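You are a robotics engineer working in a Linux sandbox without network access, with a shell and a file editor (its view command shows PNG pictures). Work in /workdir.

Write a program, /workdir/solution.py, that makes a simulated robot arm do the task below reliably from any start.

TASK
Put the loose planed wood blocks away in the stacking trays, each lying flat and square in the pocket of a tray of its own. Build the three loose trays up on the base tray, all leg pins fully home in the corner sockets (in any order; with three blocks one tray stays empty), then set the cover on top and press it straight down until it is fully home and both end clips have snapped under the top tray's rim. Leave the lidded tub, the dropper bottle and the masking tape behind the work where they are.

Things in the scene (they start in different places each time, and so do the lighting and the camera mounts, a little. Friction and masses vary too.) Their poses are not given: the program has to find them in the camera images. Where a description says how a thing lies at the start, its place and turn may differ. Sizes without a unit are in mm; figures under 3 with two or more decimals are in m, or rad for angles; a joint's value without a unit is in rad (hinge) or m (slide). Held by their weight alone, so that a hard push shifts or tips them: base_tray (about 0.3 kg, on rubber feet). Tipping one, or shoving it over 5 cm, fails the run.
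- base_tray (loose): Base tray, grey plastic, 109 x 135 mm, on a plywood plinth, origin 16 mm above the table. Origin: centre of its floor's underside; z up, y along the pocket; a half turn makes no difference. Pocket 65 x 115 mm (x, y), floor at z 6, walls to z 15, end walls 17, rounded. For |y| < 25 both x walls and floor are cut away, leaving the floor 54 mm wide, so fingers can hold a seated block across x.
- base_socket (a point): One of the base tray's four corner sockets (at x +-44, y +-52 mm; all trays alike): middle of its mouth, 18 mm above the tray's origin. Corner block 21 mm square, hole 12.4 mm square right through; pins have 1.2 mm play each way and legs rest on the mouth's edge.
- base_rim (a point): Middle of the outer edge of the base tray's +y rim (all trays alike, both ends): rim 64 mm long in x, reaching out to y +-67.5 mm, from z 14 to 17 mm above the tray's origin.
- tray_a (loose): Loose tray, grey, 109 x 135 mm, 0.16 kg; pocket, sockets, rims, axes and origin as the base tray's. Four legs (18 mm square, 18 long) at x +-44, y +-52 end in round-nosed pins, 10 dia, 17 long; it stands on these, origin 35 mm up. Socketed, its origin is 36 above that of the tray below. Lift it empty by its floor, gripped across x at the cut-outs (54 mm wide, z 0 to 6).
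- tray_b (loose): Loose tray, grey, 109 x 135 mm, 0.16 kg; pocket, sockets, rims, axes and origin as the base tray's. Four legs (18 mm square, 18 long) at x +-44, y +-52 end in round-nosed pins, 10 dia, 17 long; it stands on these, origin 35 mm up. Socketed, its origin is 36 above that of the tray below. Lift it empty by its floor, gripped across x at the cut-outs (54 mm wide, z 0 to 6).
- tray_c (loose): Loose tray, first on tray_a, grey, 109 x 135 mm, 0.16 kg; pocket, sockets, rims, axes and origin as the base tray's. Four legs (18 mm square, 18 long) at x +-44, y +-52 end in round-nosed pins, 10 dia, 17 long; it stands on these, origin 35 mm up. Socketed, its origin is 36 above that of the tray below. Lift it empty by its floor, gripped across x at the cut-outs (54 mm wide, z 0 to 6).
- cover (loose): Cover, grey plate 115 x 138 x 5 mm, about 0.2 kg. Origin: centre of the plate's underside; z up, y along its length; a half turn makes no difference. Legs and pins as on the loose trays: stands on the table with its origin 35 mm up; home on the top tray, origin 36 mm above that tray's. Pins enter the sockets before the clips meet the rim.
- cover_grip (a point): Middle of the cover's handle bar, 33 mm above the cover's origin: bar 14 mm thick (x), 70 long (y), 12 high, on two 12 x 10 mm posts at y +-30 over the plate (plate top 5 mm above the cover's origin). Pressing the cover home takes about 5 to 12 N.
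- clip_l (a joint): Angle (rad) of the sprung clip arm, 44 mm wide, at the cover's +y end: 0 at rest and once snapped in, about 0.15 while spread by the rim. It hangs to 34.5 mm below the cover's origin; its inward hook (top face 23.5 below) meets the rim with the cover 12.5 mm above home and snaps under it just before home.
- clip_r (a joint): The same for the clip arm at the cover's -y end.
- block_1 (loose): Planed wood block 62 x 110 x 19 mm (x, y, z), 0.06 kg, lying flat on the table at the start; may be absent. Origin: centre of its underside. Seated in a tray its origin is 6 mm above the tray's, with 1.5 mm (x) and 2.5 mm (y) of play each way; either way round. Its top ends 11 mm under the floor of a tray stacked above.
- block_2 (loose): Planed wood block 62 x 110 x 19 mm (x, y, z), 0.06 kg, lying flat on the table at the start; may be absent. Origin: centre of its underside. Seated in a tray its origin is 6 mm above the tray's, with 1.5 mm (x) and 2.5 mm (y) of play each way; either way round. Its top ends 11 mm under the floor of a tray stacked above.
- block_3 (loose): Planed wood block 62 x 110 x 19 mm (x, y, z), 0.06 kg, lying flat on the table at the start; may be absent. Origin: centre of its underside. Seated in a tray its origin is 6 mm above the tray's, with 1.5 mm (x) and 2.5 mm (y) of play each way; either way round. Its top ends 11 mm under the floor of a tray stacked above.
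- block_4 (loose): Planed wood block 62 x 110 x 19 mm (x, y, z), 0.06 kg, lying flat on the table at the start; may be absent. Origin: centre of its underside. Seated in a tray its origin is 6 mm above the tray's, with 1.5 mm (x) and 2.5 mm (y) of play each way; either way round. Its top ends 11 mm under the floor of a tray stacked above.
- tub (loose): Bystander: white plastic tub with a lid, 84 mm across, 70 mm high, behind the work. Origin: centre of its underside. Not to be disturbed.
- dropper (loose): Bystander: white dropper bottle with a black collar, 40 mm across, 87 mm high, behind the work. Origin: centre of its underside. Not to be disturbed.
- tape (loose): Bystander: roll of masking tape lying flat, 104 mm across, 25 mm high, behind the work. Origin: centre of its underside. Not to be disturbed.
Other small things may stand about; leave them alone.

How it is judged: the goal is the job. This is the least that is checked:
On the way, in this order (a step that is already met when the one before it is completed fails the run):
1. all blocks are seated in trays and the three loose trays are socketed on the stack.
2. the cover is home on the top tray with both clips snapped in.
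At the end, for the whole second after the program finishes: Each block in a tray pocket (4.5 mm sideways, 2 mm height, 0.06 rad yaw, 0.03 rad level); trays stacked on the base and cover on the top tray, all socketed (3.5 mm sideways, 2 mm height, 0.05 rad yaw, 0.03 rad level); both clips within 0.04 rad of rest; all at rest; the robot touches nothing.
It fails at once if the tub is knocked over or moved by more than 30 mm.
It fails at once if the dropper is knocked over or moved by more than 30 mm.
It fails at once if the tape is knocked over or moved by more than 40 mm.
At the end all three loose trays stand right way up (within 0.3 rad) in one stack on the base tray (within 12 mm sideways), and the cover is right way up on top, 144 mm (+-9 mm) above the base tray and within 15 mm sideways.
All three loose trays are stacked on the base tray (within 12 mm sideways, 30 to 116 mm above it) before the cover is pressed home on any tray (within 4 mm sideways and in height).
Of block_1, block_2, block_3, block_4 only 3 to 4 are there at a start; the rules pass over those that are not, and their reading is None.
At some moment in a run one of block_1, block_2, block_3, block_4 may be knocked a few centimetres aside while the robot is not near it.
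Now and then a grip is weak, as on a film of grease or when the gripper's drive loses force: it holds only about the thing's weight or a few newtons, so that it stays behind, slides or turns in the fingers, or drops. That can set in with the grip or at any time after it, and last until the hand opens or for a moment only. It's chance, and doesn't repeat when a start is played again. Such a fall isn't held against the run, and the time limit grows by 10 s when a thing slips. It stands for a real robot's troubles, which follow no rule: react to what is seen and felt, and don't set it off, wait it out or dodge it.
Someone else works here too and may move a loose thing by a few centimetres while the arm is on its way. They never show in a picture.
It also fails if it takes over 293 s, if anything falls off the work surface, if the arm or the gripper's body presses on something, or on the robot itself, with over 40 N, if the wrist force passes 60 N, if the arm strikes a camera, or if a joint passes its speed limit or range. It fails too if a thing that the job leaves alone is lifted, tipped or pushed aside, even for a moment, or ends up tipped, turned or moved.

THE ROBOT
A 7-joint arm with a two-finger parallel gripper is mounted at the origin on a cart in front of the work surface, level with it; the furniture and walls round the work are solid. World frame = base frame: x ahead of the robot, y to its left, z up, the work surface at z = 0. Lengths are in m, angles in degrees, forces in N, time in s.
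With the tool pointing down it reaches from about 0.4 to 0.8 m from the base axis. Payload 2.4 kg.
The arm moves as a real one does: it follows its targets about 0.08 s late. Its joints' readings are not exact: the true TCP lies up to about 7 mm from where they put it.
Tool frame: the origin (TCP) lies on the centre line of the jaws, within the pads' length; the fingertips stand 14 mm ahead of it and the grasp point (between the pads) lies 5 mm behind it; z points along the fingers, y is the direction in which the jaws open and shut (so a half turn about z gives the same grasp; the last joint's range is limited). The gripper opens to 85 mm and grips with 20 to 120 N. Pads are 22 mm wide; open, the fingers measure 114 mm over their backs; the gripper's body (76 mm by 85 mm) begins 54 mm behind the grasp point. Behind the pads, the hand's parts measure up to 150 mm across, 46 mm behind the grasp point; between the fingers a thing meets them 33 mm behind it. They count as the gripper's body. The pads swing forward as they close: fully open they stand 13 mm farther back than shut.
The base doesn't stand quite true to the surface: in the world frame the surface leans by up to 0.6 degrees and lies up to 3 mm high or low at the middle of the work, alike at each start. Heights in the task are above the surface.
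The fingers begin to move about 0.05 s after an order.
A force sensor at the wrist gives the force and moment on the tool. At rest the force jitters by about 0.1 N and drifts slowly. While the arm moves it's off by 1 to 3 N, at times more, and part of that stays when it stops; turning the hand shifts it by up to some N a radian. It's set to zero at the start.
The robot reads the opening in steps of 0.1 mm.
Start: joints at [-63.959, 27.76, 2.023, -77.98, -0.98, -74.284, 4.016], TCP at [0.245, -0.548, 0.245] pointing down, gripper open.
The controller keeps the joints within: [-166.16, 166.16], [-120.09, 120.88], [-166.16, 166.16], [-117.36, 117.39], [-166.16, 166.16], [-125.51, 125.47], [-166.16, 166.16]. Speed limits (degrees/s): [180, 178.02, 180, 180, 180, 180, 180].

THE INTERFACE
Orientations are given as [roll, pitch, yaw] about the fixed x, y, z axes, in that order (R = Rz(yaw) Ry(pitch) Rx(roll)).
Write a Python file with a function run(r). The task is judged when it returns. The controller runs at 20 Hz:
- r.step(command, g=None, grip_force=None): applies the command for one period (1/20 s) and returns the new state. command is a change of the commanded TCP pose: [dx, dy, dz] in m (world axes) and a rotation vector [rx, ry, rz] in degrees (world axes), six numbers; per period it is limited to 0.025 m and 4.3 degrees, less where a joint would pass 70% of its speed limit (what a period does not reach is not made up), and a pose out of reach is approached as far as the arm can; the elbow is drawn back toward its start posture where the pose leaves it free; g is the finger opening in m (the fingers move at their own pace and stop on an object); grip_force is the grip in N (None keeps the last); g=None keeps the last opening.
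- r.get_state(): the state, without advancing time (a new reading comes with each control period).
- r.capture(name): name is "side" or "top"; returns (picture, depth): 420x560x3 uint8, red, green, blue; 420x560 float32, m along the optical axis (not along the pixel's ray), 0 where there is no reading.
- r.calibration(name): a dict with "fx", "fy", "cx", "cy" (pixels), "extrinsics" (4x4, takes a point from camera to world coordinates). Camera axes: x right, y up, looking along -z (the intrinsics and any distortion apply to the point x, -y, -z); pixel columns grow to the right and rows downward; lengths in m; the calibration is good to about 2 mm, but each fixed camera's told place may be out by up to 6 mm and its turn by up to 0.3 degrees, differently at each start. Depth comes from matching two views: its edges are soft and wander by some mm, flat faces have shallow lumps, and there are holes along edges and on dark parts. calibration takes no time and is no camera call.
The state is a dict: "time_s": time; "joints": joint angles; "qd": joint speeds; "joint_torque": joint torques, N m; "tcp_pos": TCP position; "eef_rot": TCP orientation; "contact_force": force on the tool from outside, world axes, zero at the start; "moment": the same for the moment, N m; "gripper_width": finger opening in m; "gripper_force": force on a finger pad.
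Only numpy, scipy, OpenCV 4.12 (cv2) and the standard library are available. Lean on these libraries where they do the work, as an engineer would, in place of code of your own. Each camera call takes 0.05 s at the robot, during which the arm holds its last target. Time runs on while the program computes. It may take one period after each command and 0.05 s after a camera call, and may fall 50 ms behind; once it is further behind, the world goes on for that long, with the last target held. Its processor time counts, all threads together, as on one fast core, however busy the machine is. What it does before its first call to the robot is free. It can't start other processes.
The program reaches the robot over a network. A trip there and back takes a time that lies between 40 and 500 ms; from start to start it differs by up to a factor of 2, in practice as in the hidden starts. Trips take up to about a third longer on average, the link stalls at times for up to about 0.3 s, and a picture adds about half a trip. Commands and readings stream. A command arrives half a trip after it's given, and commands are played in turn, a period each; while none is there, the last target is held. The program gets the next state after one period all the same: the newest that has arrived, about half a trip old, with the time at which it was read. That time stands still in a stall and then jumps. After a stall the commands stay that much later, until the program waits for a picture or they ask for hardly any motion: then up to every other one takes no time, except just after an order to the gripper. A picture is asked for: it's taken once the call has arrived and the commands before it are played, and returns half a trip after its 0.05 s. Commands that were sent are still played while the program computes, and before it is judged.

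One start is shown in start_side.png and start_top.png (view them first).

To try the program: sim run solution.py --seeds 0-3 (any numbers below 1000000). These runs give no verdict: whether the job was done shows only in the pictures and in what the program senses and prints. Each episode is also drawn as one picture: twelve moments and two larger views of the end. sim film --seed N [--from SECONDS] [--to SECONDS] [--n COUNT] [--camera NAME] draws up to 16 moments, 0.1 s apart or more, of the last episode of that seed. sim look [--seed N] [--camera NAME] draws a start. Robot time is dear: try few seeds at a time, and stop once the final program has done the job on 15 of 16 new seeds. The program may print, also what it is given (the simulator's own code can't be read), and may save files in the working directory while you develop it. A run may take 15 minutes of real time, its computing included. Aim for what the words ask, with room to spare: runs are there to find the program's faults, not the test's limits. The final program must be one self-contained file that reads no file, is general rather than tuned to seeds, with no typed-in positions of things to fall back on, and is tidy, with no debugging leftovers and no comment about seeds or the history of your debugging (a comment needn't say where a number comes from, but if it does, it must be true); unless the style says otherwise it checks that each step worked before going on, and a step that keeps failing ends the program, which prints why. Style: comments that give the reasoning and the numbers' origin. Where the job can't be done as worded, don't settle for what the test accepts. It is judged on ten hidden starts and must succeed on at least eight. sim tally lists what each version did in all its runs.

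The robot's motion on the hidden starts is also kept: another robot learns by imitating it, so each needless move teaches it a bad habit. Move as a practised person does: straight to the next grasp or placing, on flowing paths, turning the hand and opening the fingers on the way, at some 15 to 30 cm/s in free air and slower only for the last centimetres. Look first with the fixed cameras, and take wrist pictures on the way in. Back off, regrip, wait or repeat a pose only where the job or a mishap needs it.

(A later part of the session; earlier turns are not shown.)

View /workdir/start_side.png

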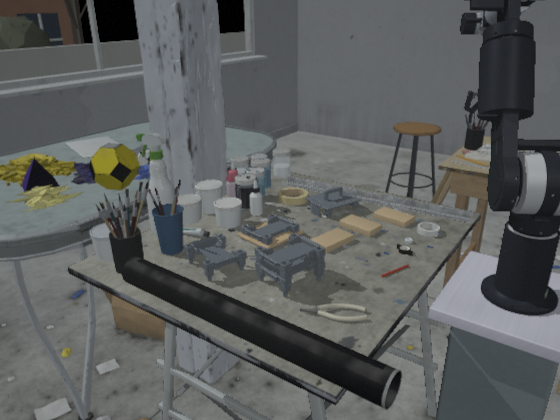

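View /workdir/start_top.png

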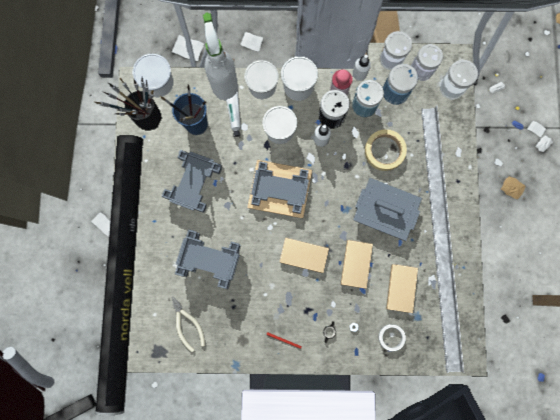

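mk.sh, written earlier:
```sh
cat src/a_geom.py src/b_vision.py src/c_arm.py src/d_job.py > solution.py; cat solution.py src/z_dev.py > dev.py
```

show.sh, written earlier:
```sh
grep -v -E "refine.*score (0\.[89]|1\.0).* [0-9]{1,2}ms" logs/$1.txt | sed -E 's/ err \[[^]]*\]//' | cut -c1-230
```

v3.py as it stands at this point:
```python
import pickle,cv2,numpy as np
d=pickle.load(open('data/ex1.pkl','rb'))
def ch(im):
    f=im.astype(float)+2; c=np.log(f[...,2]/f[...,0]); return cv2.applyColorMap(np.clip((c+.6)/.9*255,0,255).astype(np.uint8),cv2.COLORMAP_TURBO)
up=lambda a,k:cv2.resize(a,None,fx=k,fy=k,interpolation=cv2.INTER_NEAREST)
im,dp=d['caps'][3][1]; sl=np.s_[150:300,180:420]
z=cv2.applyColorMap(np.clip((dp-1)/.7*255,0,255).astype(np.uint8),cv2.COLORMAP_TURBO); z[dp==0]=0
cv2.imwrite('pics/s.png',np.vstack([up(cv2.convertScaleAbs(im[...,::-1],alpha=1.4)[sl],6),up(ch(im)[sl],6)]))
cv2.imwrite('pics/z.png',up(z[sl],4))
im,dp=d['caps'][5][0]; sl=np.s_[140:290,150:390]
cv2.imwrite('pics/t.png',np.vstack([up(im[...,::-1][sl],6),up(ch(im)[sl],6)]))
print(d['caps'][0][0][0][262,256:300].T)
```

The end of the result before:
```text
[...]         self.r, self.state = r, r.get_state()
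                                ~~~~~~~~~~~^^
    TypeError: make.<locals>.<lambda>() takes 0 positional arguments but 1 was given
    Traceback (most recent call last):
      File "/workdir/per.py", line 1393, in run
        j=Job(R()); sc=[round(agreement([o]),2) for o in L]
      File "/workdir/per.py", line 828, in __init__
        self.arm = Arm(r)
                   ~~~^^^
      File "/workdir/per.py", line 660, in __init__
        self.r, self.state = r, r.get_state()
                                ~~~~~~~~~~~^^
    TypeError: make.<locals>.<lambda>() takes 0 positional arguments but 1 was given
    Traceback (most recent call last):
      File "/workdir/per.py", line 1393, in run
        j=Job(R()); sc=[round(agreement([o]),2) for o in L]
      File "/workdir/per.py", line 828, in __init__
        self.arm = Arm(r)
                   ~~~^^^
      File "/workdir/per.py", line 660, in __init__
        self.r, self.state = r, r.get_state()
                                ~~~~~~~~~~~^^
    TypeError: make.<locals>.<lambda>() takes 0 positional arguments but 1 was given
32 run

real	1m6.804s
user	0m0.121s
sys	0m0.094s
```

```bash
cd /workdir; sed -i 's/get_state=r.get_state; calibration=r.calibration/get_state=staticmethod(r.get_state); calibration=staticmethod(r.calibration)/' per.py; time sim run per.py --seeds 100-123 | grep -v -E "peaks|printed|^seed" | head -40; cat > v4.py <<'E'
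import pickle,glob,cv2,numpy as np
ims=[pickle.load(open(f,'rb'))['top'][0][0][100:350,120:480,::-1] for f in sorted(glob.glob('data/p*'))[:20]]
cv2.imwrite('pics/z.png',np.vstack([np.hstack(ims[i:i+5]) for i in range(0,20,5)]))
E
python3 v4.py
```

View /workdir/pics/z.png

```text
    min top 0.85 side 0.93 hue 0.17 0.17 lean [ 0.4 -5.  -0.6] n 8:  b51 t89 b62 t53 b22 t48 b266 c76
    min top 0.91 side 0.95 hue 0.17 0.15 lean [ 0.1 -6.7  6.8] n 7:  b20 t988 b11 t209 b268 t129 c212
    min top 0.90 side 0.68 hue 0.16 0.14 lean [-1.6 -6.7  5. ] n 8:  b20 t87 b9 t123 b47 t33 b988 c207
    min top 0.90 side 0.61 hue 0.16 0.14 lean [  0.4 -10.1   2.4] n 8:  b93 t219 b305 t39 b15 t215 b232 c635
    min top 0.90 side 0.95 hue 0.15 0.13 lean [ 0.5 -4.7 -0.3] n 7:  b35 t153 b72 t38 b2 t127 c283
    min top 0.92 side 0.93 hue 0.16 0.15 lean [ 0.9 -7.5  2.5] n 7:  b13 t37 b229 t17 b8 t16 c123
    min top 0.92 side 0.76 hue 0.18 0.15 lean [-0.  -4.7  3.3] n 7:  b18 t156 b24 t259 b3 t125 c144
    min top 0.91 side 0.90 hue 0.17 0.14 lean [-0.  -6.3  5.7] n 8:  b20 t86 b7 t38 b67 t62 b614 c35
    min top 0.95 side 0.94 hue 0.17 0.14 lean [  1.4 -11.2   4.9] n 8:  b56 t268 b6 t203 b158 t59 b35 c162
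    min top 0.90 side 0.92 hue 0.14 0.11 lean [ 1.3 -9.1  4.1] n 7:  b32 t268 b8 t94 b988 t259 c152
    min top 0.91 side 0.94 hue 0.17 0.15 lean [-1.5 -4.1 -0.2] n 7:  b15 t137 b214 t97 b435 t64 c217
    min top 0.89 side 0.94 hue 0.19 0.17 lean [-0.5 -7.7  4.4] n 7:  b32 t240 b7 t240 b370 t44 c100
    min top 0.89 side 0.93 hue 0.19 0.16 lean [-1.8 -6.4  4.6] n 7:  b11 t163 b126 t46 b604 t109 c373
    min top 0.90 side 0.89 hue 0.15 0.15 lean [ 0.7 -7.4  2.8] n 7:  b34 t239 b141 t100 b395 t76 c192
    min top 0.92 side 0.94 hue 0.19 0.17 lean [  1.1 -10.7   2.6] n 7:  b37 t164 b87 t51 b36 t369 c98
    min top 0.91 side 0.66 hue 0.16 0.13 lean [ 0.1 -7.1  6. ] n 7:  b29 t988 b10 t44 b54 t254 c183
    min top 0.62 side 0.93 hue 0.15 0.15 lean [-0.9 -7.9  6.4] n 8:  b23 t256 b27 t256 b280 t143 b2 c129
    min top 0.91 side 0.94 hue 0.14 0.12 lean [  1.6 -12.6   3.7] n 7:  b97 t57 b8 t37 b26 t40 c78
    min top 0.91 side 0.96 hue 0.20 0.16 lean [ 0.4 -8.   2.4] n 8:  b30 t311 b39 t78 b47 t32 b54 c215
    min top 0.94 side 0.94 hue 0.17 0.17 lean [ -0.2 -11.5   5.9] n 8:  b16 t153 b34 t31 b29 t132 b38 c209
    min top 0.95 side 0.44 hue 0.18 0.17 lean [ 0.8 -2.   1.9] n 7:  b180 t140 b30 t45 b299 t48 c273
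    min top 0.90 side 0.91 hue 0.17 0.16 lean [ 0.4 -8.2  4.7] n 8:  b54 t155 b6 t138 b125 t95 b-11 c145
    min top 0.86 side 0.96 hue 0.19 0.18 lean [-0.8 -7.6  6.2] n 8:  b13 t395 b79 t103 b27 t67 b270 c342
    min top 0.91 side 0.96 hue 0.19 0.18 lean [ -0.5 -10.8   3.1] n 7:  b12 t321 b16 t177 b287 t64 c110
24 run

real	2m26.096s
user	0m0.064s
sys	0m0.031s
```

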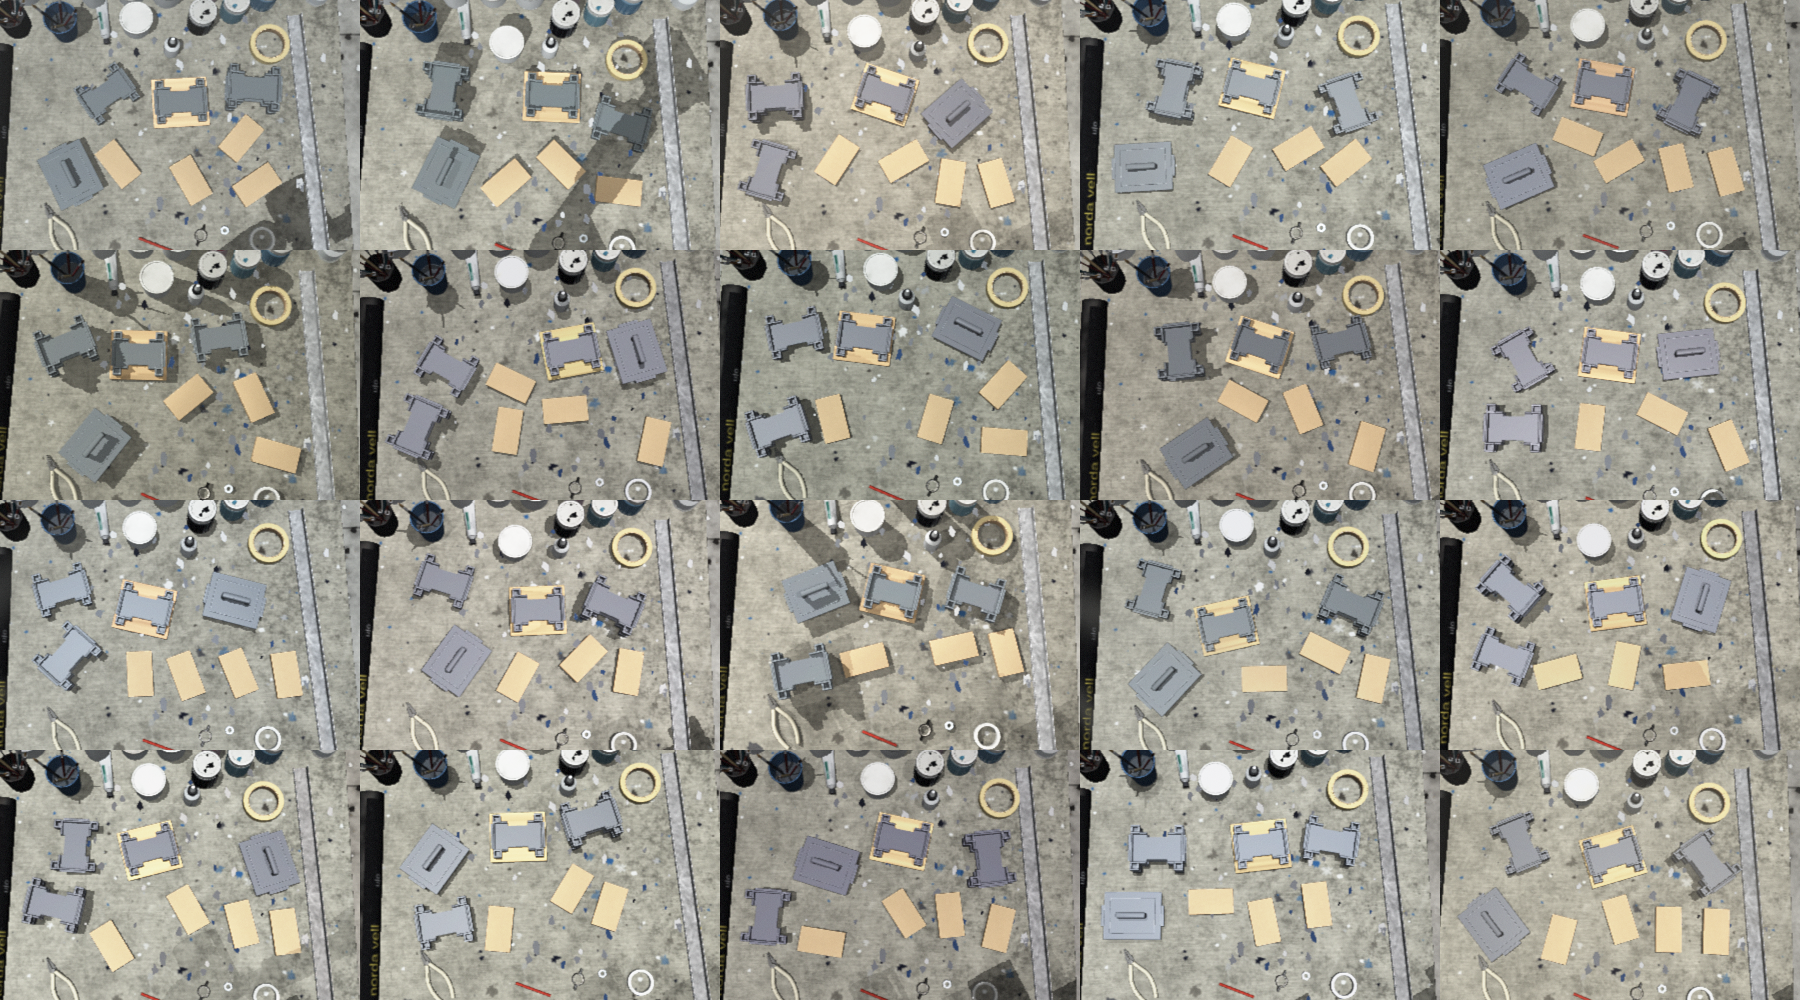

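```bash
cd /workdir && sh mk.sh; cat solution.py | sed -n 1,700p
```

```bash
cd /workdir && cat src/z_dev.py show.sh; sim tally; nproc
```

```text
"""Put the wood blocks into the stacking trays, stack the trays on the base tray and snap the cover on.

Seeing.    Depth edges wander by more than the parts' play, so depth only says roughly what is where. Poses come from
           fitting the parts' outlines to the colour pictures. The first pair of pictures also ties the two cameras
           to each other and to the table, whose surface is z = 0 of the frame everything is planned in.
Hand-eye.  The arm's readings are off by several mm. A Kalman filter learns that error, and where the thing lies in
           the fingers, from the hand and its load in the side pictures and from the touch of each placing.
Doing.     Block, tray, block, tray ..., then the cover. The hand stops just above each grasp and each placing for
           one picture, and the last millimetres are felt. A mishap leads to a fresh look and another try.
"""
import itertools

import cv2
import numpy as np
from scipy.ndimage import gaussian_filter1d
from scipy.spatial import cKDTree
from scipy.spatial.transform import Rotation

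cv2.setNumThreads(1)        # all threads count as computing time

MM = 1e-3
UP = np.array([0.0, 0.0, 1.0])
MIDDLE = np.array([0.55, 0.0, 0.0])         # of the arm's reach; leans and turns are taken about this point


class Mishap(Exception):
    """A step did not work; the job goes on from a fresh look at the table."""


class GiveUp(Exception):
    """The job cannot go on."""


# ----------------------------------------------------------------------------- poses

def turn(rotvec):
    return cv2.Rodrigues(np.asarray(rotvec, float))[0]


def rotvec_of(R):
    return Rotation.from_matrix(R).as_rotvec()


def pose(p=(0, 0, 0), R=None):
    T = np.eye(4)
    T[:3, 3] = p
    if R is not None:
        T[:3, :3] = R
    return T


def flat(x, y, z, yaw):
    return pose((x, y, z), turn((0, 0, yaw)))


def inv(T):
    return pose(-T[:3, :3].T @ T[:3, 3], T[:3, :3].T)


def apply(T, points):
    return points @ T[:3, :3].T + T[:3, 3]


def nudged(T, d):
    """T shifted by d[:3] and turned about its own origin by d[3:], both in world axes."""
    return pose(T[:3, 3] + d[:3], turn(d[3:6]) @ T[:3, :3])


def raised(T, dz):
    return pose(T[:3, 3] + dz * UP, T[:3, :3])


def difference(A, B):
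    """The nudge that takes B to A."""
    return np.r_[A[:3, 3] - B[:3, 3], rotvec_of(A[:3, :3] @ B[:3, :3].T)]


def yaw_of(T):
    return np.arctan2(T[1, 0], T[0, 0])


def tilt_of(T):
    return np.arccos(min(1.0, abs(T[2, 2])))


def apart(A, B):
    return np.linalg.norm(A[:2, 3] - B[:2, 3])


# ----------------------------------------------------------------------------- shapes
# A shape is a list of convex parts, each given by its corners. Sizes are the task's, in mm,
# except where a comment says they were read from pictures.

def box(x0, x1, y0, y1, z0, z1):
    return np.array(list(itertools.product((x0, x1), (y0, y1), (z0, z1)))) * MM


def lathe(profile, x=0.0, y=0.0, sides=12):
    """A round part from (radius, z) pairs."""
    angles = np.arange(sides) * 2 * np.pi / sides
    return np.array([(x + r * np.cos(a), y + r * np.sin(a), z) for r, z in profile for a in angles]) * MM


def both_ends(*parts):
    return [p * (1, s, 1) for p in parts for s in (1, -1)]


def four_corners(*parts):
    return [p * (s, 1, 1) for p in both_ends(*parts) for s in (1, -1)]


def post(x, y, half, z0, z1, bevel):
    """A square upright with its four edges taken off."""
    near = half - bevel
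    return np.vstack([box(x - half, x + half, y - near, y + near, z0, z1),
                      box(x - near, x + near, y - half, y + half, z0, z1)])


# Read from pictures: the walls' outer faces, the bevels, the clips' brackets and the handle's rounded ends.
TRAY_BODY = ([box(-27, 27, -60, 60, 0, 6)]
             + both_ends(box(-38, 38, 25, 62, 0, 6), box(-38, 38, 57.5, 63, 0, 15), box(-32, 32, 58, 67.5, 14, 17))
             + four_corners(box(32.5, 38, 25, 61, 0, 15), post(44, 52, 10.5, 0, 18, 1.5)))
LEGS = four_corners(post(44, 52, 9, -18, 0, 1.5), lathe([(5.2, -18), (5.2, -30), (3.6, -33.5), (1, -35)], 44, 52, 8))
SHAPES = {
    "block": [box(-31, 31, -55, 55, 0, 19)],
    "base": TRAY_BODY,
    "tray": TRAY_BODY + LEGS,
    "cover": ([box(-57.5, 57.5, -69, 69, 0, 5), box(-7, 7, -32, 32, 27, 39)] + LEGS
              + both_ends(box(-6, 6, 25, 35, 5, 34), box(-24.5, 24.5, 69, 75.5, 0, 5),
                          box(-22, 22, 69, 72.5, -34.5, 0))),
}
COLOUR = {"block": "wood", "base": "grey", "tray": "grey", "cover": "grey"}
STANDS_AT = {"block": 0.0, "base": 16 * MM, "tray": 35 * MM, "cover": 35 * MM}
PITCH = 36 * MM             # from one tray's origin to the next, socketed
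FLOOR = 6 * MM              # from a tray's origin to that of the block in it

# The hand in the tool frame, read from pictures. Its round black body and wrist look alike from all sides, which
# makes them good markers; the grey collar between them and the fingers' linkage only cover their outlines.
BODY = lathe([(37.2, -159.5), (37.2, -112)], sides=24)
WRIST = lathe([(25.2, -255), (25.2, -182)], sides=24)
COLLAR = lathe([(23, -184), (23, -159)])
LINKAGE = np.vstack([box(-20, 20, -68, 68, -100, -30), box(-38, 38, -30, 30, -108, -100)])
FOREARM = lathe([(50, -300), (50, -255)])


def tips_ahead(width):
    """How far the fingertips stand ahead of the TCP: 14 mm shut, 1 mm fully open, on the arc of a 57 mm link."""
    return 14 * MM - 0.93 * (57 * MM - np.sqrt((57 * MM) ** 2 - (width / 2 - 5 * MM) ** 2))


def fingers(width):
    tip, inner = tips_ahead(width) / MM, width / MM / 2
    return both_ends(box(-11, 11, inner, inner + 14.5, tip - 45, tip))


def edge_points(parts):
    """Points, at most 8 mm apart, round the upper face of each part: enough to keep clear of it."""
    points = []
    for part in parts:
        low, high = part.min(0), part.max(0)
        xs, ys = (np.linspace(low[i], high[i], int((high[i] - low[i]) / (8 * MM)) + 2) for i in (0, 1))
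        points += [(x, y, high[2]) for x in xs for y in ys if x in xs[[0, -1]] or y in ys[[0, -1]]]
    return np.array(points)


PLINTH = box(-63, 63, -71, 71, -16, 0)          # read from pictures
RIDGES = {kind: edge_points(parts + [PLINTH] * (kind == "base")) for kind, parts in SHAPES.items()}


def bounds(parts):
    return np.array([[part.min(0) for part in parts], [part.max(0) for part in parts]])


BOUNDS = {kind: bounds(parts) for kind, parts in SHAPES.items()}


class Thing:
    def __init__(self, kind, T):
        self.kind, self.T = kind, T
        self.failures = 0
        self.vouched = False        # both cameras have just seen it with the arm out of the way

    def parts(self):
        return [apply(self.T, part) for part in SHAPES[self.kind]]

    def ridges(self):
        return apply(self.T, RIDGES[self.kind])


# ----------------------------------------------------------------------------- pictures

class View:
    """One picture, sorted into the materials of the job by hue, which shadows hardly change."""

    def __init__(self, picture, depth, lens, camera, plastic_hue=0.1):
        self.rgb, self.depth, self.lens = picture.astype(np.float32), depth, lens
        self.place(camera)
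        soft = cv2.GaussianBlur(self.rgb, (3, 3), 0.5) + 2
        hue = cv2.log(soft[..., 2] / soft[..., 0])
        grey = cv2.cvtColor(self.rgb, cv2.COLOR_RGB2GRAY)
        # The bare table within the arm's reach is the reference for the lighting of the day.
        cloud = self.cloud(4)
        bare = (np.abs(cloud - MIDDLE) < (0.2, 0.35, 0.025)).all(-1)
        self.hue = hue - np.median(hue[::4, ::4][bare])
        grey /= np.median(grey[::4, ::4][bare])
        # Read from pictures: the hand has up to 0.35 of the table's brightness, shaded plastic as little as that.
        # Wood's hue is -0.1 (in glare) to -0.35, the plastic's 0.12 to 0.2, white's half of that.
        self.black = grey < 0.27
        self.masks = {"dark": grey < 0.42, "wood": (self.hue < -0.06) & ~self.black}
        self.learn_plastic(plastic_hue)
        self.nearest = cv2.erode(np.where(depth > 0, depth, np.float32(9)), np.ones((3, 3), np.uint8))

    def learn_plastic(self, hue):
        self.masks["grey"] = (self.hue > 0.68 * hue) & (self.hue < hue + 0.2) & ~self.black

    def place(self, camera):
        self.camera, self.from_world = camera, inv(camera)

    def cloud(self, stride=1):
        """World points of the pixels; holes come out at the camera."""
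        c, d = self.lens, self.depth[::stride, ::stride]
        v, u = np.mgrid[:self.depth.shape[0]:stride, :self.depth.shape[1]:stride]
        return apply(self.camera, np.stack([(u - c["cx"]) / c["fx"] * d, (c["cy"] - v) / c["fy"] * d, -d], -1))

    def project(self, points):
        """Pixels and depths of world points."""
        c, q = self.lens, apply(self.from_world, points)
        d = -q[..., 2]
        return np.stack([c["cx"] + c["fx"] * q[..., 0] / d, c["cy"] - c["fy"] * q[..., 1] / d], -1), d

    def polygon(self, part):
        return cv2.convexHull(self.project(part)[0].astype(np.float32))[:, 0]

    def blocked(self, uv, depth, T, boxes):
        """Whether the rays through the pixels meet one of the boxes (their low and high corners, in the frame T)
        before the given depth."""
        c, camera = self.lens, inv(T) @ self.camera
        rays = np.c_[(uv[:, 0] - c["cx"]) / c["fx"], (c["cy"] - uv[:, 1]) / c["fy"], -np.ones(len(uv))]
        per_metre = (1 / (camera[:3, :3] @ rays.T + 1e-12))[:, None]
        a, b = (corner.T[..., None] * per_metre for corner in boxes - camera[:3, 3])
        enters, leaves = np.minimum(a, b).max(0), np.maximum(a, b).min(0)
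        return (enters < np.minimum(leaves, depth)).any(0)


def pick(image, uv):
    """Nearest-pixel values at uv[..., (column, row)]."""
    at = np.rint(uv).astype(int)
    return image[at[..., 1].clip(0, image.shape[0] - 1), at[..., 0].clip(0, image.shape[1] - 1)]


def sample(image, uv):
    """Interpolated values at a two-dimensional array of points."""
    return cv2.remap(image, uv.astype(np.float32), None, cv2.INTER_LINEAR, borderMode=cv2.BORDER_REPLICATE)


def outline(view, T, parts, alike=()):
    """Points, about a pixel apart, on the outline of a shape at T (in the shape's frame) and their outward normals
    in the picture. Left out is what merges with the polygons (in pixels) of things that look alike."""
    fine = 4
    corners = np.vstack(parts)
    uv = view.project(apply(T, corners))[0]
    origin = uv.min(0) - 4
    canvas = np.zeros(((np.ptp(uv, axis=0) + 8) * fine).astype(int)[::-1], np.uint8)

    def draw(polygon, value):
        cv2.fillConvexPoly(canvas, np.rint((polygon - origin) * fine * 16).astype(np.int32), value, shift=4)

    for polygon in alike:
        draw(polygon, 2)
    starts, ends, first = [], [], 0
    for part in parts:
        hull = first + cv2.convexHull(uv[first:first + len(part)].astype(np.float32), returnPoints=False)[:, 0]
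        draw(uv[hull], 1)
        starts.append(hull)
        ends.append(np.concatenate([hull[1:], hull[:1]]))
        first += len(part)
    a, b = np.concatenate(starts), np.concatenate(ends)
    along = uv[b] - uv[a]
    length = np.linalg.norm(along, axis=1)
    count = np.rint(length / 1.2).astype(int)
    edge = np.repeat(np.arange(len(a)), count)
    share = ((np.arange(len(edge)) - (np.cumsum(count) - count)[edge] + 0.5) / count[edge])[:, None]
    points = corners[a[edge]] * (1 - share) + corners[b[edge]] * share
    at = uv[a[edge]] + along[edge] * share - origin
    normals = along[edge, ::-1] * (1, -1) / length[edge, None]
    across = np.array([-1.5, -0.6, 0.45, 1.0, 2.0])
    covered = pick(canvas, (at[:, None] + across[:, None] * normals[:, None]) * fine)
    keep = (covered == (across < 0)).all(1)
    return points[keep], normals[keep]


class Outline:
    """The outline of one shape in one picture; where(x) gives the shape's pose from the unknowns x[used]."""

    def __init__(self, view, parts, colour, where, used, alike=(), solids=()):
        self.view, self.parts, self.colour = view, parts, colour
        self.alike, self.solids = [view.polygon(part) for part in alike], solids
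        self.where, self.used = where, np.asarray(used)
        self.hits = self.misses = 0

    def trace(self, x):
        """Lay out the outline at x, and find how the unknowns move the shape."""
        own = x[self.used]
        T = self.where(own)
        points, normals = outline(self.view, T, self.parts, self.alike)
        uv, depth = self.view.project(apply(T, points))
        clear = np.ones(len(uv), bool)
        for solid, side in itertools.product(self.solids, (-1.2, 0.8)):
            clear &= ~self.view.blocked(uv + side * normals, depth - 2 * MM, *solid)
        self.points, self.normals = points[clear], normals[clear]
        moved = np.array([self.where(own + step) for step in np.eye(len(own)) * 1e-5])
        self.motion = (moved - T)[:, :3] / 1e-5

    def hidden(self, uv, depth):
        """Whether the black hand or something nearer covers the outline there."""
        view = self.view
        covered = pick(view.nearest, uv) < depth - 0.04
        if self.colour != "dark":
            for side in (-1.5, 0, 1.5):
                covered |= pick(view.black, uv + side * self.normals)
        return covered

    def measure(self, x, reach):
        """Distances in pixels to the edge seen, looked for within reach, and their derivatives by x[used]."""
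        view, normals = self.view, self.normals
        if not len(normals):
            self.hits = self.misses = 0
            return np.zeros(0), np.zeros((0, len(self.used)))
        world = apply(self.where(x[self.used]), self.points)
        uv, depth = view.project(world)
        steps = np.arange(-reach - 1, reach + 1.1, 0.5)
        inside = pick(view.masks[self.colour], uv[:, None] + steps[:, None] * normals[:, None])
        crossing = inside[:, :-3] & inside[:, 1:-2] & ~inside[:, 2:-1] & ~inside[:, 3:]
        middles = steps[1:-2] + 0.25
        rough = middles[np.where(crossing, np.abs(middles), 99).argmin(1)]
        at = uv + rough[:, None] * normals
        visible = ~self.hidden(uv, depth)
        found = crossing.any(1) & visible & ~self.hidden(at, depth)

        # Each pixel across the edge is a mixture of the two sides; the shape's shares add up to the edge's place.
        line = sample(view.rgb, at[:, None] + np.linspace(-1.75, 1.75, 8)[:, None] * normals[:, None])
        if self.colour == "dark":
            level = line.sum(-1)
            mine, other = level[:, -1:] - level, level - level[:, :1]
        else:
            warm, blue = line[..., 0] + line[..., 1], line[..., 2]
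            mine = warm * blue[:, -1:] - blue * warm[:, -1:]
            other = blue * warm[:, :1] - warm * blue[:, :1]
        total = mine + other
        offset = rough - 2 + 0.5 * (mine / np.where(total == 0, 1, total)).clip(0, 1).sum(1)

        self.hits = np.sum(found & (np.abs(offset) < 0.9))
        absent = visible & ~pick(view.masks[self.colour], uv - 1.4 * normals)
< truncated lines 354-401 >
...es' telling points that lie on an edge."""
    hits = sum(o.hits for o in outlines)
    return hits / (hits + sum(o.misses for o in outlines) + 1)


def refine(views, thing, neighbours, spread, hand=None, reaches=(3, 2, 1.5)):
    """(pose, agreement, telling points) of a thing near thing.T; spread is how far off its six freedoms may be."""
    free = np.flatnonzero(spread)

    def where(x):
        d = np.zeros(6)
        d[free] = x
        return nudged(thing.T, d)

    outlines = [outline_among(view, thing, neighbours, where, range(len(free)), hand) for view in views]
    x, _ = fit(outlines, np.zeros(len(free)), np.diag(np.asarray(spread)[free] ** 2), reaches)
    return where(x), agreement(outlines), sum(o.hits + o.misses for o in outlines)


def scan(view, thing, rivals):
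    """The most likely pose of a thing that was pushed up to 10 cm aside; it cannot be where one of its rivals is."""
    shifts = np.pad(np.mgrid[-100:101:5, -100:101:5].reshape(2, -1).T * MM, ((0, 0), (0, 1)))
    for rival in rivals:
        shifts = shifts[np.linalg.norm((thing.T[:3, 3] + shifts - rival.T[:3, 3])[:, :2], axis=1) > 0.055]
    centre, depth = view.project(thing.T[:3, 3])
    moves = view.project(thing.T[:3, 3] + shifts)[0] - centre
    seen = ~view.black & (view.nearest > depth - 0.15)
    inside = np.where(seen, view.masks[COLOUR[thing.kind]] * 2 - 1, 0).astype(np.int8)
    best = (-np.inf, thing.T)
    for angle in np.radians(np.arange(-56, 57, 7)):
        T = nudged(thing.T, np.array([0, 0, 0, 0, 0, angle]))
        points, normals = (a[::4] for a in outline(view, T, SHAPES[thing.kind]))
        uv = view.project(apply(T, points))[0] + moves[:, None]
        inner, outer = pick(inside, uv - 1.5 * normals), pick(inside, uv + 1.5 * normals)
        score = ((inner > 0) & (outer < 0)).mean(1) - (inner < 0).mean(1)
        if score.max() > best[0]:
            best = (score.max(), pose(T[:3, 3] + shifts[score.argmax()], T[:3, :3]))
    return best[1]


# ----------------------------------------------------------------------------- finding things from above

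CELL = 4 * MM
GRID_ORIGIN, GRID_SIZE = np.array([0.22, -0.48]), (160, 256)       # the table within the arm's reach
YAWS = np.radians(np.arange(0, 180, 7.5))
UPPER_FACE = {"block": 19 * MM, "base": 10 * MM, "tray": 10 * MM, "cover": 5 * MM}


def stencils(kind):
    """For each yaw, the spectrum of a filter that scores 1 on the thing's footprint with nothing of the kind round it."""
    result = []
    for yaw in YAWS:
        canvas = np.zeros((53 * 4, 53 * 4), np.uint8)
        for part in SHAPES[kind]:
            cells = apply(flat(0, 0, 0, yaw), part)[:, 1::-1] / CELL * 4 + 105.5
            cv2.fillConvexPoly(canvas, cv2.convexHull(np.rint(cells).astype(np.int32)), 1)
        body = cv2.resize(canvas.astype(np.float32), (53, 53), interpolation=cv2.INTER_AREA)
        ring = cv2.dilate(body, cv2.getStructuringElement(cv2.MORPH_ELLIPSE, (7, 7))) - body
        stencil = np.zeros(GRID_SIZE, np.float32)
        stencil[:53, :53] = body / body.sum() - 0.8 * ring / ring.sum()
        result.append(cv2.dft(np.roll(stencil, (-26, -26), (0, 1))))
    return result


STENCILS = {kind: stencils(kind) for kind in SHAPES}


def candidates(top, heights, kind, z, least):
    """(score, pose) of the places where the top picture looks like such a thing with its origin at height z."""
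    face = z + UPPER_FACE[kind]
    cells = np.moveaxis(np.indices(GRID_SIZE), 0, -1) * CELL + GRID_ORIGIN
    uv = top.project(np.dstack([cells, np.full(GRID_SIZE, face)]))[0]
    likely = pick(top.masks[COLOUR[kind]], uv) * np.clip(2 - np.abs(pick(heights, uv) - face) / 0.016, 0, 1)
    spectrum = cv2.dft(likely.astype(np.float32))
    scores = np.array([cv2.idft(cv2.mulSpectrums(spectrum, s, 0, conjB=True), flags=cv2.DFT_SCALE | cv2.DFT_REAL_OUTPUT)
                       for s in STENCILS[kind]])
    best, found = scores.max(0), []
    while best.max() > least:
        i, j = np.unravel_index(best.argmax(), best.shape)
        found.append((best[i, j], flat(*cells[i, j], z, YAWS[scores[:, i, j].argmax()])))
        best[np.linalg.norm(cells - cells[i, j], axis=-1) < 0.055] = 0
    return found


def height_map(top):
    """Heights by depth. The depth itself is off by several mm, so they are taken above the bare table's plane."""
    cloud = top.cloud()
    sparse = cloud[::4, ::4]
    bare = sparse[(np.abs(sparse - MIDDLE) < (0.2, 0.35, 0.025)).all(-1) & (np.abs(top.hue[::4, ::4]) < 0.025)]
    plane = np.linalg.lstsq(np.c_[bare[:, :2], np.ones(len(bare))], bare[:, 2], rcond=None)[0]
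    return cv2.medianBlur((cloud[..., 2] - cloud[..., :2] @ plane[:2] - plane[2]).astype(np.float32), 3)


def take_stock(top):
    """The things as they stand at the start, roughly, or None if the picture does not show all of them."""
    heights, things = height_map(top), []

    def on_plinth(T):
        return np.median(pick(top.hue, top.project(apply(T, box(-46, 46, -15, 15, 0, 0)))[0])) < -0.035

    for kind, lift, least, most in (("base", 0, 1, 1), ("cover", 0, 1, 1), ("tray", PITCH, 1, 1), ("tray", 0, 1, 1),
                                    ("block", 0, 3, 4)):
        found = [T for _, T in candidates(top, heights, kind, STANDS_AT[kind] + lift, 0.55)
                 if all(apart(T, other.T) > 0.06 for other in things) and (kind != "base" or on_plinth(T))]
        if len(found) < least:
            return None
        things += [Thing(kind, T) for T in found[:most]]
    return things


def register(views, things):
    """Fit the things and both cameras' poses at once, so that the cameras agree and the table is z = 0.
    Returns the lean of the table, as the nudge about MIDDLE that takes the robot's frame into the table's."""
    def camera(view, x):
        return nudged(pose(MIDDLE), np.r_[0, 0, x[:3], 0]) @ pose(-MIDDLE) @ nudged(view.camera, x[3:9])

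    def placed(thing, x):
        return nudged(thing.T, np.array([x[0], x[1], 0, 0, 0, x[2]]))

    outlines, cameras = [], [np.r_[0:3, 3:9], np.r_[0:3, 9:15]]
    for i, thing in enumerate(things):
        parts = SHAPES[thing.kind]
        if thing.T[2, 3] > STANDS_AT[thing.kind] + PITCH / 2:
            parts = parts + [part - PITCH * UP for part in parts]
        for view, own in zip(views, cameras):
            # Moving the camera one way looks the same as moving the thing the other way.
            outlines.append(Outline(view, parts, COLOUR[thing.kind],
                                    lambda x, v=view, t=thing: v.camera @ inv(camera(v, x)) @ placed(t, x[9:]),
                                    np.r_[own, 15 + 3 * i:18 + 3 * i]))
    # About half the task's bounds: table 3 mm and 0.6 degrees, cameras 6 mm and 0.3 degrees.
    spread = np.r_[2 * MM, 0.005, 0.005, ([3 * MM] * 3 + [0.0025] * 3) * 2, [0.01, 0.01, 0.1] * len(things)]
    x, _ = fit(outlines, np.zeros(len(spread)), np.diag(spread ** 2), (5, 5, 3, 2, 1.5, 1.5))
    for i, thing in enumerate(things):
        thing.T = placed(thing, x[15 + 3 * i:])
    for view, own in zip(views, cameras):
        view.place(camera(view, x[own]))
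    return np.r_[0, 0, x[:3], 0]


def find_anywhere(top, side, thing, others):
    """The pose of a thing that fell, perhaps askew or onto another, or None."""
    kind, heights, cloud = thing.kind, height_map(top), top.cloud()
    cloud[..., 2] = heights
    places = sorted((c for lift in np.arange(0, 0.16, 0.018)
                     for c in candidates(top, heights, kind, STANDS_AT[kind] + lift, 0.35)), key=lambda c: -c[0])
    tried, best = [other.T for other in others if COLOUR[other.kind] == COLOUR[kind]], (0.65, None)
    known = len(tried)
    for _, T in places:
        if len(tried) > known + 5 or any(apart(T, U) < 0.025 and abs(T[2, 3] - U[2, 3]) < 0.02 for U in tried):
            continue
        tried.append(T)
        # A plane through the depth of its flat face says how it leans.
        face = {"block": 19 * MM, "tray": FLOOR, "cover": 5 * MM}[kind]
        across = (-45, -35, -25, 25, 35, 45) if kind == "cover" else (-16, -8, 0, 8, 16)
        spots = np.array(list(itertools.product(across, range(-36, 37, 6), [face / MM]))) * MM
        uv = top.project(apply(T, spots))[0]
        points = apply(inv(T), pick(cloud, uv)[(pick(top.depth, uv) > 0) & pick(top.masks[COLOUR[kind]], uv)])
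        if len(points) < 20:
            continue
        a, b, c = np.linalg.lstsq(np.c_[points[:, :2], np.ones(len(points))], points[:, 2], rcond=None)[0]
        guess = Thing(kind, T @ pose((0, 0, c - face), turn((np.arctan(b), -np.arctan(a), 0))))
        guess.T, score, _ = refine([top, side], guess, others, [0.01] * 3 + [0.15] * 3, reaches=(5, 5, 4, 3, 2, 2, 1.5))
        if score > best[0] and not any(np.linalg.norm(guess.T[:3, 3] - U[:3, 3]) < 0.015 for U in tried[:known]):
            best = (score, guess.T)
    return best[1]


# ----------------------------------------------------------------------------- where the hand really is

class HandEye:
    """Kalman filter for the map from the arm's readings to the table's frame, and for the load's place in the hand.
    Unknowns: shift (3) and turn (3) of the frame, stretch of the workspace (9), turn of the tool (3), load (6)."""
    HAND, ALL, LOAD = np.arange(18), np.arange(24), slice(18, 24)

    def __init__(self, lean):
        self.x = np.r_[lean, np.zeros(18)]
        self.P = np.diag(np.r_[[4.5 * MM] * 3, [0.003, 0.003, 0.005], [0.0035] * 9, [0.004] * 3, [MM] * 6] ** 2)
        self.grasp = np.eye(4)

    def hand(self, reading, x=None):
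        x = self.x if x is None else x
        arm, R = reading[:3, 3] - MIDDLE, turn(x[3:6])
        return pose(MIDDLE + x[:3] + (R + x[6:15].reshape(3, 3)) @ arm, turn(x[15:18]) @ R @ reading[:3, :3])

    def in_hand(self, x=None):
        return nudged(self.grasp, (self.x if x is None else x)[self.LOAD])

    def load(self, reading, x=None):
        return self.hand(reading, x) @ self.in_hand(x)

    def reading_for(self, hand):
        """The reading at which the hand is at the given pose; the map is all but the identity, so it iterates fast."""
        reading = hand
        for _ in range(2):
            reading = nudged(reading, difference(hand, self.hand(reading)))
        return reading

    def drift(self):
        """Allow for the part of the arm's error that changes from pose to pose in ways the model lacks."""
        self.P[np.diag_indices(24)] += np.r_[[0.25 * MM] * 3, np.zeros(12), [0.0002] * 3, np.zeros(6)] ** 2

    def constrain(self, reading, T, spread):
        """Take in that the load was at T, give or take spread along and about T's own axes."""
        def error(x):
            return difference(inv(T) @ self.load(reading, x), np.eye(4))

        e = error(self.x)
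        J = np.array([error(self.x + step) - e for step in np.eye(24) * 1e-5]).T / 1e-5
        K = np.linalg.solve(J @ self.P @ J.T + np.diag(np.square(spread)), J @ self.P).T
        self.x, self.P = self.x - K @ e, self.P - K @ J @ self.P

    def take(self, reading, T, nominal):
        """The fingers have closed on a thing at T. They centre and square it across the jaws; along the pads it
        stays where it lay."""
        self.grasp = nominal
        self.x[self.LOAD], self.P[self.LOAD], self.P[:, self.LOAD] = 0, 0, 0
        self.P[self.LOAD, self.LOAD] = np.diag(np.array([0.02, 0.2 * MM, 0.02, 0.004, 0.1, 0.002]) ** 2)
        self.constrain(reading, T, [1, 0.5 * MM, 0.45 * MM, 0.003, 1, 1])

    def loosened(self):
        """The covariance if the load may have slid or turned between the pads."""
        return self.P + np.diag(np.r_[np.zeros(18), 6 * MM, 0, 6 * MM, 0.02, 0.15, 0] ** 2)

    def doubt(self):
        """The standard deviation of the hand's place, in its worst direction."""
        return np.sqrt(np.linalg.eigvalsh(self.P[:3, :3])[-1])

    def correct(self, direction, distance):
        """Take in that the hand is further along a direction than was thought."""
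        gain = self.P[:, :3] @ direction
        self.x += gain * distance / (gain[:3] @ direction)

    def hand_outlines(self, view, reading):
        T = self.hand(reading)
        return [Outline(view, [part], "dark", lambda x: self.hand(reading, x), self.HAND,
                        [apply(T, cover) for cover in covers])
                for part, covers in ((BODY, (COLLAR, LINKAGE)), (WRIST, (FOREARM,)))]


# ----------------------------------------------------------------------------- moving

PERIOD = 0.05
CRUISE, ACCELERATION, TURN_RATE = 0.28, 0.75, np.radians(76)
CREEP = 0.013               # m/s, wherever contact is expected
# Measured by pressing on the table: pushed down at a distance r from its axis, the arm resists with about
# STIFFNESS / r^2, and the thing it presses on pushes it inward with a share INWARD of that force.
STIFFNESS, INWARD = 3300, 0.27
SENSOR_BEHIND = 0.178       # measured likewise: the moments are about a point this far behind the TCP


def ease(t):
    t = np.clip(t, 0, 1)
    return t * t * (3 - 2 * t)


class Arm:
    """The robot, commanded by absolute poses in the frame of its readings."""

    def __init__(self, r):
        self.r, self.state = r, r.get_state()
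        self.target = self.reading()

    def reading(self):
        s = self.state
        return pose(s["tcp_pos"], Rotation.from_euler("xyz", s["eef_rot"], degrees=True).as_matrix())

    def wrench(self):
        return np.r_[self.state["contact_force"], self.state["moment"]]

    @property
    def width(self):
        return self.state["gripper_width"]

    def step(self, T=None, opening=None, force=None):
        d = np.zeros(6) if T is None else difference(T, self.target)
        d /= max(1, np.linalg.norm(d[:3]) / 0.02, np.linalg.norm(d[3:]) / np.radians(4.2))
        self.target = nudged(self.target, d)
        self.state = self.r.step(np.r_[d[:3], np.degrees(d[3:])], opening, force)

    def lead(self, force):
        """How far a command may run ahead of the last reading, which is some 0.25 s behind it and more in a stall,
        if a sudden contact is not to exceed this force."""
        return force * np.sum(self.target[:2, 3] ** 2) / STIFFNESS

    def resync(self, beyond=0.0):
        """At rest, take the reading for the target: this removes the arm's sag and any step the controller cut short."""
        if np.linalg.norm(difference(self.reading(), self.target)[:3]) > beyond:
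            self.target = self.reading()

    def capture(self, name):
        picture = self.r.capture(name)
        self.state = self.r.get_state()
        return picture

    def wrist_after(self, T):
        """The last joint's angle, in degrees, after the shortest turn from here to the downward pose T."""
        return self.state["joints"][6] + wrist_change(self.target, T)

    def along(self, points, turned, goal, speed=CRUISE):
        """Poses, a period apart, along a dense path; turned is the share of the turn toward goal made at each point."""
```

```text

# ---- dev harness
import pickle, os, time, traceback, functools
np.set_printoptions(precision=2,suppress=True,linewidth=200)
REC=dict(steps=[],caps=[],ev=[],sights=[])
WALL=[0,0]
class Rec:
    def __init__(s,r): s.r=r; REC['s0']=r.get_state()
    def step(s,c,g=None,f=None):
        t=time.time(); st=s.r.step(c,g,f); WALL[0]+=time.time()-t; REC['steps'].append((np.array(c),g,st)); return st
    def capture(s,n):
        t=time.time(); p=s.r.capture(n); WALL[1]+=time.time()-t; REC['caps'].append((n,p,s.r.get_state(),len(REC['steps']))); return p
    def get_state(s): return s.r.get_state()
    def calibration(s,n): REC[n]=s.r.calibration(n); return REC[n]
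JOB=[None]
def ev(*a):
    t=JOB[0].arm.state['time_s'] if JOB[0] else 0
    REC['ev'].append('%6.2f #%d c%d '%(t,len(REC['steps']),len(REC['caps'])-1)+' '.join(str(x) for x in a))
_refine=refine
def refine(views,thing,*a,**k):
    t=time.process_time(); T,sc,h=_refine(views,thing,*a,**k); ev('   refine',REC['caps'][-1][0],thing.kind,'d',difference(T,thing.T)*1e3,'score %.2f n %d  %dms'%(sc,h,1e3*(time.process_time()-t))); return T,sc,h
_meas=Outline.measure
def measure(self,x,reach):
    out=_meas(self,x,reach)
    if len(self.normals):
        off=np.zeros(len(self.found)); off[self.found]=out[0]; self.last=(self.view.project(apply(self.where(x[self.used]),self.points))[0],off,self.found)
    return out
Outline.measure=measure
_fit=fit; LAST=[None]
def fit(o,*a,**k):
    LAST[0]=o; return _fit(o,*a,**k)
def wrap(name,pre=None,post=None):
    f=getattr(Job,name)
    def g(self,*a,**k):
        JOB[0]=self; c=pre(self,*a) if pre else None; out=f(self,*a,**k)
        if post: post(self,c,out,*a)
        return out
    setattr(Job,name,g)
def sh_post(j,c,out,view,*a):
    rd=j.arm.reading(); x=out[0]; h=j.eye.hand(rd,x)
    ev('  sight %.2f'%out[2],[(int(o.hits),int(o.misses)) for o in LAST[0]],'dhand',difference(h,c[0])[:3]*1e3,'doubt %.1f'%(j.eye.doubt()*1e3),'err',difference(h,rd)*1e3,('dload %s inhand %s'%(difference(j.eye.load(rd,x),c[1])*1e3,x[18:]*1e3)) if j.held else '','%dms'%(1e3*(time.process_time()-c[2])))
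wrap('sight',lambda j,*a:(j.eye.hand(j.arm.reading()),j.eye.load(j.arm.reading()),time.process_time()),sh_post)
wrap('note',lambda j,t:ev('NOTE',t))
wrap('fetch',lambda j,t:ev('FETCH',t.kind,t.T[:3,3]*1e3,round(np.degrees(yaw_of(t.T))),'room',np.array(j.room(t))*1e3))
wrap('deliver',lambda j,t:ev('DELIVER w %.1f f %.1f'%(j.arm.width*1e3,j.arm.state['gripper_force'])))
wrap('recover',lambda j,t:ev('RECOVER'),lambda j,c,o,t:ev('recovered',t.T[:3,3]*1e3,'tilt %.2f'%tilt_of(t.T),t in j.stack))
def fd_post(j,c,out,*a):
    F=np.array([s['contact_force'] for _,_,s in REC['steps'][c:]]); F=F-F[min(4,len(F)-1)]
    ev('  FEEL h %.2f'%(out[0]*1e3),'aside',out[2]*1e3,'w',out[1][:3],'maxlat %.1f'%np.linalg.norm(F[:,:2],axis=1).max(),'n',len(F))
wrap('feel_down',lambda j,*a:len(REC['steps']),fd_post)
wrap('survey_start',None,lambda j,c,o:(ev('start lean',j.eye.x[:6]*1e3,j.plastic,len(j.loose)),REC.update(cams=j.cameras,plastic=j.plastic)))
#INJECT
_run=run
def run(r):
    try: _run(Rec(r))
    except Exception: print(traceback.format_exc())
    tag='%d'%round(abs(REC['top']['extrinsics'][0,3]*1e5))+'_%d'%round(abs(REC['top']['extrinsics'][1,3]*1e5))
    open('logs/%s.txt'%tag,'w').write('\n'.join(REC['ev'])+'\n')
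    caps=REC.pop('caps'); pickle.dump(REC,open('logs/%s.pkl'%tag,'wb'))
    for i in range(0,len(caps),30): pickle.dump(caps[i:i+30],open('logs/%s.c%d'%(tag,i//30),'wb'))
    print('log',tag,'wall',WALL,len(REC['steps']),len(caps))
grep -v -E "refine.*score (0\.[89]|1\.0).* [0-9]{1,2}ms" logs/$1.txt | sed -E 's/ err \[[^]]*\]//' | cut -c1-230
version 1, cap.py: 6 runs, on seeds 0-5; peak wrist force 0 N, highest fall 0 mm, largest shift of a thing to be left alone 0 mm
version 2, ex1.py: 1 runs, on seeds 0; peak wrist force 2 N, highest fall 0 mm, largest shift of a thing to be left alone 0 mm
version 3, ex2.py: 1 runs, on seeds 0; peak wrist force 32 N, highest fall 0 mm, largest shift of a thing to be left alone 0 mm
version 4, dev.py: 1 runs, on seeds 0; peak wrist force 46 N, highest fall 0 mm, largest shift of a thing to be left alone 0 mm
version 5, dev.py: 2 runs, on seeds 1-2; peak wrist force 30 N, highest fall 0 mm, largest shift of a thing to be left alone 0 mm
version 6, dev.py: 4 runs, on seeds 3-6; peak wrist force 33 N, highest fall 0 mm, largest shift of a thing to be left alone 0 mm
version 7, devi.py: 4 runs, on seeds 3-6; peak wrist force 39 N, highest fall 24 mm, largest shift of a thing to be left alone 0 mm
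version 8, ex3.py: 1 runs, on seeds 4; peak wrist force 5 N, highest fall 0 mm, largest shift of a thing to be left alone 0 mm
version 9, per.py: 32 runs, on seeds 100-131; peak wrist force 0 N, highest fall 0 mm, largest shift of a thing to be left alone 0 mm
version 10, per.py: 24 runs, on seeds 100-123; peak wrist force 0 N, highest fall 0 mm, largest shift of a thing to be left alone 0 mm
The program as it stands hasn't run.
4
```

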